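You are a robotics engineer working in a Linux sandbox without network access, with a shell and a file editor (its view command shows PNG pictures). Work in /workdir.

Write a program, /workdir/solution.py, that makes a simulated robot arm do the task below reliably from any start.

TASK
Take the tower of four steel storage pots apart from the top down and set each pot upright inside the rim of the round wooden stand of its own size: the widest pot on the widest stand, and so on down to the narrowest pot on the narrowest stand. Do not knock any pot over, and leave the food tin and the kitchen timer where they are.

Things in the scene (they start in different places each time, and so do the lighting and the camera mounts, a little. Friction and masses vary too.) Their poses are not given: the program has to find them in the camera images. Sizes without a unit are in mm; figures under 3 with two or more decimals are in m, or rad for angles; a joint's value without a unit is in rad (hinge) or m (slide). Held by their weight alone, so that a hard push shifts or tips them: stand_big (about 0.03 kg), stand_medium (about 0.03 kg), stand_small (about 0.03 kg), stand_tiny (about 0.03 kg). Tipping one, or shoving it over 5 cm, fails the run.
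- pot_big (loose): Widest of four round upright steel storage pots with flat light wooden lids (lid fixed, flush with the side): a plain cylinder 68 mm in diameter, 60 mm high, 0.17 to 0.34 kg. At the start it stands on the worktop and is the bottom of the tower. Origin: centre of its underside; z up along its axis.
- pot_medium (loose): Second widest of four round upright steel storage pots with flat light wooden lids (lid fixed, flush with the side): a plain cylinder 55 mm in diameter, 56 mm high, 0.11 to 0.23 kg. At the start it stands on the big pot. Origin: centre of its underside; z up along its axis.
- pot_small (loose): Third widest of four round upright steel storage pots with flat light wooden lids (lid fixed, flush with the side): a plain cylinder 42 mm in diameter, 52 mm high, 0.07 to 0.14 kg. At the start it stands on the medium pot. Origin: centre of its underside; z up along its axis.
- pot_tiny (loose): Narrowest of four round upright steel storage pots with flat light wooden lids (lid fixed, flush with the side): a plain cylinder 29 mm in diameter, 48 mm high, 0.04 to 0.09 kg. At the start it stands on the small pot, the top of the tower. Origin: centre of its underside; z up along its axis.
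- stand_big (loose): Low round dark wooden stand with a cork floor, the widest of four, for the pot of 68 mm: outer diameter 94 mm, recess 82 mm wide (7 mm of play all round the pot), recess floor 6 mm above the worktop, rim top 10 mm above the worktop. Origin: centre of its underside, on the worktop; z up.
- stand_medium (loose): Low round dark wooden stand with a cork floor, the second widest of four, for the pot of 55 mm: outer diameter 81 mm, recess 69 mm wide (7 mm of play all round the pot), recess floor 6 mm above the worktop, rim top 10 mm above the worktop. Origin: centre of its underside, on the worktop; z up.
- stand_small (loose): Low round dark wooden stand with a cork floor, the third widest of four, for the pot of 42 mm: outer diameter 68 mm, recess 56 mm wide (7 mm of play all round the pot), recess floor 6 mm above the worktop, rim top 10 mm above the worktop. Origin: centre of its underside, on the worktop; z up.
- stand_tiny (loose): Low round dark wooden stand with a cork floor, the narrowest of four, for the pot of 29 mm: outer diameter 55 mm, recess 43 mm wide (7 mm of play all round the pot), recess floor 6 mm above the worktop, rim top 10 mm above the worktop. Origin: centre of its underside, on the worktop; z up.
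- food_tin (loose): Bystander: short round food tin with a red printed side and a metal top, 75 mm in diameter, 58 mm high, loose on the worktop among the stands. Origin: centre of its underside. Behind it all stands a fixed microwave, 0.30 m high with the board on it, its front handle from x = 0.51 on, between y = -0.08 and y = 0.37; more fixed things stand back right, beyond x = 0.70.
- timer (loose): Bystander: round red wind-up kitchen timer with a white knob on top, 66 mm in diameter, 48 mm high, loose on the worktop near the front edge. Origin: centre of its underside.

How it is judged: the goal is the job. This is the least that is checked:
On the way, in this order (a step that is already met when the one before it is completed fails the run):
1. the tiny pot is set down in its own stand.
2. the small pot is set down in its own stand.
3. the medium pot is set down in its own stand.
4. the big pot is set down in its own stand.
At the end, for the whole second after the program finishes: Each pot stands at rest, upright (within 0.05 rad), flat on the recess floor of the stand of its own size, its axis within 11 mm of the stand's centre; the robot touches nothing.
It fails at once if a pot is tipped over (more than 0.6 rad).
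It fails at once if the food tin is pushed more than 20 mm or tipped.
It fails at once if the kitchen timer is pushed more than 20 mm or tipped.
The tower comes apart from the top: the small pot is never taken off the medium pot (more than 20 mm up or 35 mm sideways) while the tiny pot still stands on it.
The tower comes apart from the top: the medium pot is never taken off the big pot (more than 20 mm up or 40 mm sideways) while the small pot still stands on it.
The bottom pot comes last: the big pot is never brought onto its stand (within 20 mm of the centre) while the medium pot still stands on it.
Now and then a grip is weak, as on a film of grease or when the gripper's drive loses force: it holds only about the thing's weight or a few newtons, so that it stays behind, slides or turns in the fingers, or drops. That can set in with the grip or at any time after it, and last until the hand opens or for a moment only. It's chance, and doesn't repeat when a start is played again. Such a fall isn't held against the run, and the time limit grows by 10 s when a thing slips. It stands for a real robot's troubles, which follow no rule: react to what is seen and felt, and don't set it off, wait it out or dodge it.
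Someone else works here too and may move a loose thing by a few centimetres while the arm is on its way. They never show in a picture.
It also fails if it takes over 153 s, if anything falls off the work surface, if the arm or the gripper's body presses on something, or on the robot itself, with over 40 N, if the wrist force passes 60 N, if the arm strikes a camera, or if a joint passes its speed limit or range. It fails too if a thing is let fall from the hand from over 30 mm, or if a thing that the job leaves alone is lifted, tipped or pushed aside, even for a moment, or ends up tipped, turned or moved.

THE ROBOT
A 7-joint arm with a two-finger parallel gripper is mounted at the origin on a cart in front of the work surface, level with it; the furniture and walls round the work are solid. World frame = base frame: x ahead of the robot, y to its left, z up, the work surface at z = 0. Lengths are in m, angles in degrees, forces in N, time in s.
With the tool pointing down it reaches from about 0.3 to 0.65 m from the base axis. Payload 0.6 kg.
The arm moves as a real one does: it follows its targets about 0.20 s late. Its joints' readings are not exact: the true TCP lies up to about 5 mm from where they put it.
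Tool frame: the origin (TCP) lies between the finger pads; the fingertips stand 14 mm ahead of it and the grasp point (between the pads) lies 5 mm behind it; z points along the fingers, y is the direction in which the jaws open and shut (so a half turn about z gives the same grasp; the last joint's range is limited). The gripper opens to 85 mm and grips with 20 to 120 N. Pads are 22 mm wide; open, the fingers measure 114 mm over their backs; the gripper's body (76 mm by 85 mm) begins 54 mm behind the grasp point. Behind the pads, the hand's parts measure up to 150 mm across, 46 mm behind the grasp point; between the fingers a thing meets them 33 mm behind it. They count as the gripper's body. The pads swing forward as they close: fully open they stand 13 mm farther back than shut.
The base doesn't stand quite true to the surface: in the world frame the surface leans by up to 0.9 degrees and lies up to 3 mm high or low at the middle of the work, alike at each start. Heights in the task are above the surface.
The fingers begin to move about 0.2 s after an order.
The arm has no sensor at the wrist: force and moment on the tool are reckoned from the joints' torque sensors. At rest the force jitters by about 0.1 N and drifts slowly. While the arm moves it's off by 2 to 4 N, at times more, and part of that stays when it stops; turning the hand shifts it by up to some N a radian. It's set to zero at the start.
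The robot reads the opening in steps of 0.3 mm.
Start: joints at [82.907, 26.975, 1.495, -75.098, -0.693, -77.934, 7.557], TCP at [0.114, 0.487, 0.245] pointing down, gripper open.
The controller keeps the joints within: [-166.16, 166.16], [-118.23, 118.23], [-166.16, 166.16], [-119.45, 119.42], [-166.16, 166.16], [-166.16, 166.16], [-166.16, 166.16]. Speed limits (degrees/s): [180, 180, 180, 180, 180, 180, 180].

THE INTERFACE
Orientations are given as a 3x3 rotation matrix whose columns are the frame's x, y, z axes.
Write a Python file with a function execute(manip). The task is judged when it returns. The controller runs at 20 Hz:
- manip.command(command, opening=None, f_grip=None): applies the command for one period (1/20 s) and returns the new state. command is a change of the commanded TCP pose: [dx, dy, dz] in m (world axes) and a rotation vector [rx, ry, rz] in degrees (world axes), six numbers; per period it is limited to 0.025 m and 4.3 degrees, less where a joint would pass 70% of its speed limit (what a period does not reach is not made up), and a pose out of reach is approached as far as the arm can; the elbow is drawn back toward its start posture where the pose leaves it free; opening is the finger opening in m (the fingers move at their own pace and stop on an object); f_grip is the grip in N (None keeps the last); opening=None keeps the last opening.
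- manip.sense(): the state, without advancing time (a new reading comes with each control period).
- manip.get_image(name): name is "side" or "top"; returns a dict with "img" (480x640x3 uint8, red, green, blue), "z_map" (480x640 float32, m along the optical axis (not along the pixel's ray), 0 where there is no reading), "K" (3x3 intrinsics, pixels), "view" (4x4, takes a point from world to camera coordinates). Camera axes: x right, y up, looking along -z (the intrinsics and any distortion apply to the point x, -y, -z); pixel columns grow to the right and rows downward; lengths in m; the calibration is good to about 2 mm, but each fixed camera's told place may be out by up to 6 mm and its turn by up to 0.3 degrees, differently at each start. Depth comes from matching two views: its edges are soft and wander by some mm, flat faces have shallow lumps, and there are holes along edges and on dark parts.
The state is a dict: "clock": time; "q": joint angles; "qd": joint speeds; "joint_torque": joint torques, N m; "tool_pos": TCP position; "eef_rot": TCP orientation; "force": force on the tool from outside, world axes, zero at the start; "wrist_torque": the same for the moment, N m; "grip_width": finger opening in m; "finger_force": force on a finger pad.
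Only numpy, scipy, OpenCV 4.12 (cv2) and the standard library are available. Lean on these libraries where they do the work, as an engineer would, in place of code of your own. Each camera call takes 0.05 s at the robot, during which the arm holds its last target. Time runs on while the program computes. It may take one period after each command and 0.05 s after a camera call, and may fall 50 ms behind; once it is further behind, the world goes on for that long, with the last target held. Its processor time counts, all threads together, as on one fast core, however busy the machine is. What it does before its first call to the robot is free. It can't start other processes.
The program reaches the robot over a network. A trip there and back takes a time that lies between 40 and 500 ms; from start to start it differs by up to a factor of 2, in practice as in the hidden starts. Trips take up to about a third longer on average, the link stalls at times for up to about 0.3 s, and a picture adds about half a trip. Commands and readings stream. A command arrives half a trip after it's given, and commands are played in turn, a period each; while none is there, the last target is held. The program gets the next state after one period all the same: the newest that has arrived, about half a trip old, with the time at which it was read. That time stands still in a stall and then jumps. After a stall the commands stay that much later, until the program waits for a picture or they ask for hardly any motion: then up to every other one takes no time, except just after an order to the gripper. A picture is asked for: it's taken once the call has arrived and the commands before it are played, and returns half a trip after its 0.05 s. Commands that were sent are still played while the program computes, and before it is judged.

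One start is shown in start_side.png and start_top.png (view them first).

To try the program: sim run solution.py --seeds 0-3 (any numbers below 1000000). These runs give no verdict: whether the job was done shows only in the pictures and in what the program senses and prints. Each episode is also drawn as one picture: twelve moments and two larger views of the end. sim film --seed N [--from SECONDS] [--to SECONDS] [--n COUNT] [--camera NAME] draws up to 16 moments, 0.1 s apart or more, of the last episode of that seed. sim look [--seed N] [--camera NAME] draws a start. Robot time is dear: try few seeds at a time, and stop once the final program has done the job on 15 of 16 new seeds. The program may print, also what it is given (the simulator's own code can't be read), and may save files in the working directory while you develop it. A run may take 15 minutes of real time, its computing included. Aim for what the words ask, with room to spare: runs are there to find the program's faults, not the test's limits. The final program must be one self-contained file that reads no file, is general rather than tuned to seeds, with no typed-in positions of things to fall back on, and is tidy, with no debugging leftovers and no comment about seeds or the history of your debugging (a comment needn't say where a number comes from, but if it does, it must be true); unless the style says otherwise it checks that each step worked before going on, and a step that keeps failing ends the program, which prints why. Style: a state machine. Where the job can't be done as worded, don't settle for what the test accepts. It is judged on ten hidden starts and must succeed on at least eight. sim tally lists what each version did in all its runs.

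View /workdir/start_side.png

View /workdir/start_top.png

```bash
cd /workdir; ls -la; sim --help; sim run --help; sim look --help; sim film --help; nproc; python3 -c "import matplotlib; print(matplotlib.__version__)"
```

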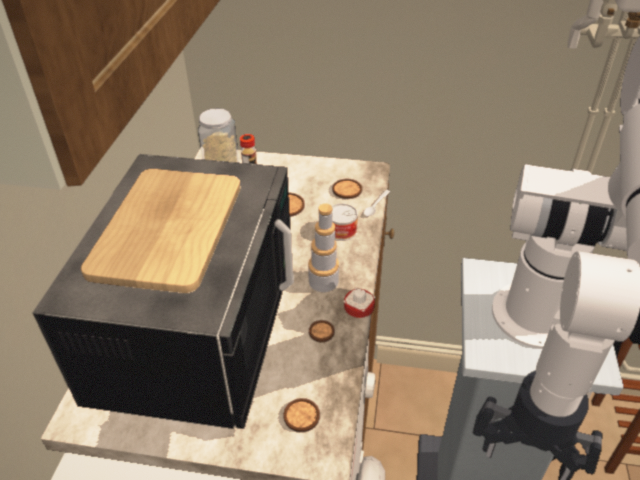

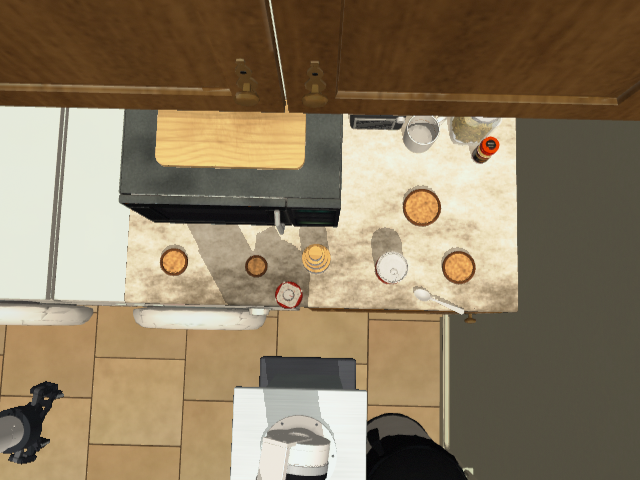

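```text
total 780
drwxr-xr-x  3 agent agent   4096 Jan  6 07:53 .
drwxr-xr-x 23 root  root    4096 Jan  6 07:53 ..
drwxr-xr-x  2 agent agent   4096 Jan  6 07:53 pics
-rw-r--r--  1 agent agent 418080 Jan  1  1970 start_side.png
-rw-r--r--  1 agent agent 362769 Jan  1  1970 start_top.png
usage: sim [-h] {run,look,film,tally} ...

positional arguments:
  {run,look,film,tally}

options:
  -h, --help            show this help message and exit
usage: sim run [-h] [--seeds SEEDS] [--film] program

positional arguments:
  program

options:
  -h, --help     show this help message and exit
  --seeds SEEDS
  --film
usage: sim look [-h] [--seed SEED] [--camera CAMERA]

options:
  -h, --help       show this help message and exit
  --seed SEED
  --camera CAMERA
usage: sim film [-h] [--seed SEED] [--from START] [--to STOP] [--n N]
                [--camera CAMERA]

options:
  -h, --help       show this help message and exit
  --seed SEED
  --from START
  --to STOP
  --n N
  --camera CAMERA
4
Traceback (most recent call last):
  File "<string>", line 1, in <module>
    import matplotlib; print(matplotlib.__version__)
    ^^^^^^^^^^^^^^^^^
ModuleNotFoundError: No module named 'matplotlib'
```

```bash
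cd /workdir; for s in 1 2 3 4 5 6; do sim look --seed $s; done; ls pics; sim tally
```

```bash
cd /workdir; mkdir -p data; cat > grab.py <<'E'
import numpy as np, time, pickle, os
def execute(manip):
    s=manip.sense(); print(s)
    out={'s':s}
    for n in ('top','side'):
        out[n]=[]
        for k in range(2):
            out[n].append(manip.get_image(n)); print(n, manip.sense()['clock'])
    print(out['top'][0]['K'],out['top'][0]['view'],out['side'][0]['K'],out['side'][0]['view'], out['top'][0].keys())
    pickle.dump(out,open('data/g_%d.pkl'%(time.time()*1000),'wb'))
E
sim run grab.py --seeds 0-3; ls data pics
```

```text
picture: /workdir/pics/look_1.png
picture: /workdir/pics/look_2.png
picture: /workdir/pics/look_3.png
picture: /workdir/pics/look_4.png
picture: /workdir/pics/look_5.png
picture: /workdir/pics/look_6.png
look_1.png
look_2.png
look_3.png
look_4.png
look_5.png
look_6.png
no runs yet
```

```text
seed 0: ran (1.74 s)
  peaks (forces smoothed over 0.04 s; joint_speed as a share of its limit): {'wrist_N': 0.51, 'joint_speed': 0.0}
  printed:
    {'clock': 0.0, 'q': array([ 82.9059725 ,  27.59818175,   1.601511  , -75.58197804,
            -0.61500673, -77.93299365,   7.55901619]), 'qd': array([ 0.47442283,  0.26966225,  0.48995448, -0.15442094,  0.29356266,
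            0.08376211, -0.00905768]), 'joint_torque': array([-1.03846679e-01, -3.80277104e+01, -3.20724458e+00,  1.51449680e+01,
           -1.20026348e+00, -5.41552208e-02,  2.06335468e-02]), 'tool_pos': array([0.11220231, 0.4832843 , 0.23705944]), 'eef_rot': array([[ 2.26408154e-01,  9.74022848e-01, -4.34047282e-03],
           [ 9.73839128e-01, -2.26449749e-01, -1.89173001e-02],
           [-1.94087815e-02,  5.61087318e-05, -9.99811630e-01]]), 'force': array([0., 0., 0.]), 'wrist_torque': array([-0.00386454, -0.00249973, -0.00581288]), 'finger_force': 0.0, 'grip_width': 0.085492}
    top 0.0917
    top 0.2083
    side 0.3167
    side 0.425
    [[597.5466591    0.         320.5354928 ]
     [  0.         597.5466591  245.33679065]
     [  0.           0.           1.        ]] [[ 0.00266986 -0.99995473  0.00913342 -0.0156129 ]
     [ 0.99422137  0.0036345   0.10728776 -0.50629003]
     [-0.1073161   0.00879419  0.99418606 -1.37937846]
     [ 0.          0.          0.          1.        ]] [[612.86494322   0.         316.34787938]
     [  0.         612.86494322 240.59206979]
     [  0.           0.           1.        ]] [[-0.98280671 -0.18450414 -0.00701391  0.46128685]
     [ 0.11424278 -0.63750688  0.76192753 -0.17144239]
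     [-0.1450502   0.7480262   0.64762431 -1.30463324]
     [ 0.          0.          0.          1.        ]] dict_keys(['img', 'z_map', 'K', 'view'])
seed 1: ran (1.8 s)
  peaks (forces smoothed over 0.04 s; joint_speed as a share of its limit): {'wrist_N': 0.51, 'joint_speed': 0.0}
  printed:
    {'clock': 0.0, 'q': array([ 82.90706525,  27.5991832 ,   1.59998707, -75.58306575,
            -0.61469804, -77.93010328,   7.5568563 ]), 'qd': array([ 0.48204908,  0.28903019,  0.58945365, -0.10930445,  0.30010908,
            0.04417594,  0.00588352]), 'joint_torque': array([-1.00831997e-01, -3.80052784e+01, -3.19646065e+00,  1.51716709e+01,
           -1.18028126e+00, -4.55397256e-02,  2.02823205e-02]), 'tool_pos': array([0.11220386, 0.48328976, 0.23704597]), 'eef_rot': array([[ 2.26377048e-01,  9.74030112e-01, -4.33274431e-03],
           [ 9.73846646e-01, -2.26418500e-01, -1.89043201e-02],
           [-1.93943905e-02,  6.00756675e-05, -9.99811909e-01]]), 'force': array([0., 0., 0.]), 'wrist_torque': array([ 0.00573621, -0.01312418,  0.00388292]), 'finger_force': 0.0, 'grip_width': 0.085492}
    top 0.1
    top 0.225
    side 0.35
    side 0.475
    [[597.5466591    0.         320.5354928 ]
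     [  0.         597.5466591  245.33679065]
     [  0.           0.           1.        ]] [[-0.01923817 -0.99973936  0.01229273 -0.02300213]
     [ 0.99638    -0.01815234  0.08305055 -0.47213299]
     [-0.08280576  0.01384597  0.99646952 -1.38681751]
     [ 0.          0.          0.          1.        ]] [[612.86494322   0.         316.34787938]
     [  0.         612.86494322 240.59206979]
     [  0.           0.           1.        ]] [[-0.98603428 -0.16651885 -0.00280589  0.45926861]
     [ 0.10752239 -0.64937464  0.752829   -0.16529535]
     [-0.1271823   0.74201351  0.65821016 -1.33115646]
     [ 0.          0.          0.          1.        ]] dict_keys(['img', 'z_map', 'K', 'view'])
seed 2: ran (1.87 s)
  peaks (forces smoothed over 0.04 s; joint_speed as a share of its limit): {'wrist_N': 0.51, 'joint_speed': 0.0}
  printed:
    {'clock': 0.0, 'q': array([ 82.90853608,  27.5992206 ,   1.60068988, -75.58207994,
            -0.61588692, -77.9292266 ,   7.55758455]), 'qd': array([ 0.55908458,  0.30983812,  0.56439931, -0.19244124,  0.2936711 ,
            0.01756569, -0.01023743]), 'joint_torque': array([-1.04251362e-01, -3.80258685e+01, -3.22998719e+00,  1.51447233e+01,
           -1.19411797e+00, -5.26327866e-02, -3.63030798e-03]), 'tool_pos': array([0.11219392, 0.48330637, 0.23705143]), 'eef_rot': array([[ 2.26349832e-01,  9.74036518e-01, -4.31440554e-03],
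           [ 9.73853641e-01, -2.26390936e-01, -1.88740365e-02],
           [-1.93607431e-02,  7.05354522e-05, -9.99812561e-01]]), 'force': array([0., 0., 0.]), 'wrist_torque': array([ 0.00144464,  0.0075368 , -0.00410482]), 'finger_force': 0.0, 'grip_width': 0.085492}
    top 0.1083
    top 0.2583
    side 0.4
    side 0.5417
    [[597.5466591    0.         320.5354928 ]
     [  0.         597.5466591  245.33679065]
     [  0.           0.           1.        ]] [[-2.93145014e-02 -9.99569274e-01  1.38815964e-03 -1.16728678e-02]
     [ 9.94143749e-01 -2.90108182e-02  1.04098885e-01 -4.91020417e-01]
     [-1.04013775e-01  4.43163713e-03  9.94565983e-01 -1.40687666e+00]
     [ 0.00000000e+00  0.00000000e+00  0.00000000e+00  1.00000000e+00]] [[612.86494322   0.         316.34787938]
     [  0.         612.86494322 240.59206979]
     [  0.           0.           1.        ]] [[-0.98283416 -0.1837182  -0.0168712   0.49282018]
     [ 0.10919355 -0.65297584  0.74946602 -0.15919884]
     [-0.14870704  0.73475858  0.66182781 -1.31362721]
     [ 0.          0.          0.          1.        ]] dict_keys(['img', 'z_map', 'K', 'view'])
seed 3: ran (1.74 s)
  peaks (forces smoothed over 0.04 s; joint_speed as a share of its limit): {'wrist_N': 0.51, 'joint_speed': 0.0}
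  printed:
    {'clock': 0.0, 'q': array([ 82.90747625,  27.59902398,   1.59959845, -75.58220413,
            -0.61322732, -77.93067905,   7.55792912]), 'qd': array([ 0.53186206,  0.3201309 ,  0.52285387, -0.18029866,  0.26840459,
           -0.02714219, -0.01703842]), 'joint_torque': array([-8.14769410e-02, -3.80162892e+01, -3.21827564e+00,  1.51242372e+01,
           -1.19470116e+00, -3.96126371e-02,  2.49639942e-02]), 'tool_pos': array([0.11219549, 0.48329265, 0.2370508 ]), 'eef_rot': array([[ 2.26399610e-01,  9.74024775e-01, -4.35373165e-03],
           [ 9.73841495e-01, -2.26441465e-01, -1.88945742e-02],
           [-1.93896487e-02,  3.78796844e-05, -9.99812002e-01]]), 'force': array([0., 0., 0.]), 'wrist_torque': array([-0.0038177 , -0.00530729, -0.00811576]), 'finger_force': 0.0, 'grip_width': 0.085492}
    top 0.0917
    top 0.2083
    side 0.3167
    side 0.425
    [[597.5466591    0.         320.5354928 ]
     [  0.         597.5466591  245.33679065]
     [  0.           0.           1.        ]] [[-0.01247282 -0.99991584  0.00356954 -0.02084935]
     [ 0.99582975 -0.01209905  0.09042525 -0.48615312]
     [-0.09037445  0.00468251  0.99589685 -1.4069938 ]
     [ 0.          0.          0.          1.        ]] [[612.86494322   0.         316.34787938]
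     [  0.         612.86494322 240.59206979]
     [  0.           0.           1.        ]] [[-0.97324353 -0.22851089  0.02407922  0.46876103]
     [ 0.16935592 -0.64255303  0.74729123 -0.18064961]
     [-0.15529201  0.73137431  0.66406025 -1.31022543]
     [ 0.          0.          0.          1.        ]] dict_keys(['img', 'z_map', 'K', 'view'])
4 run
data:
g_1799222067717.pkl
g_1799222067872.pkl
g_1799222067987.pkl
g_1799222068409.pkl

pics:
look_1.png
look_2.png
look_3.png
look_4.png
look_5.png
look_6.png
```

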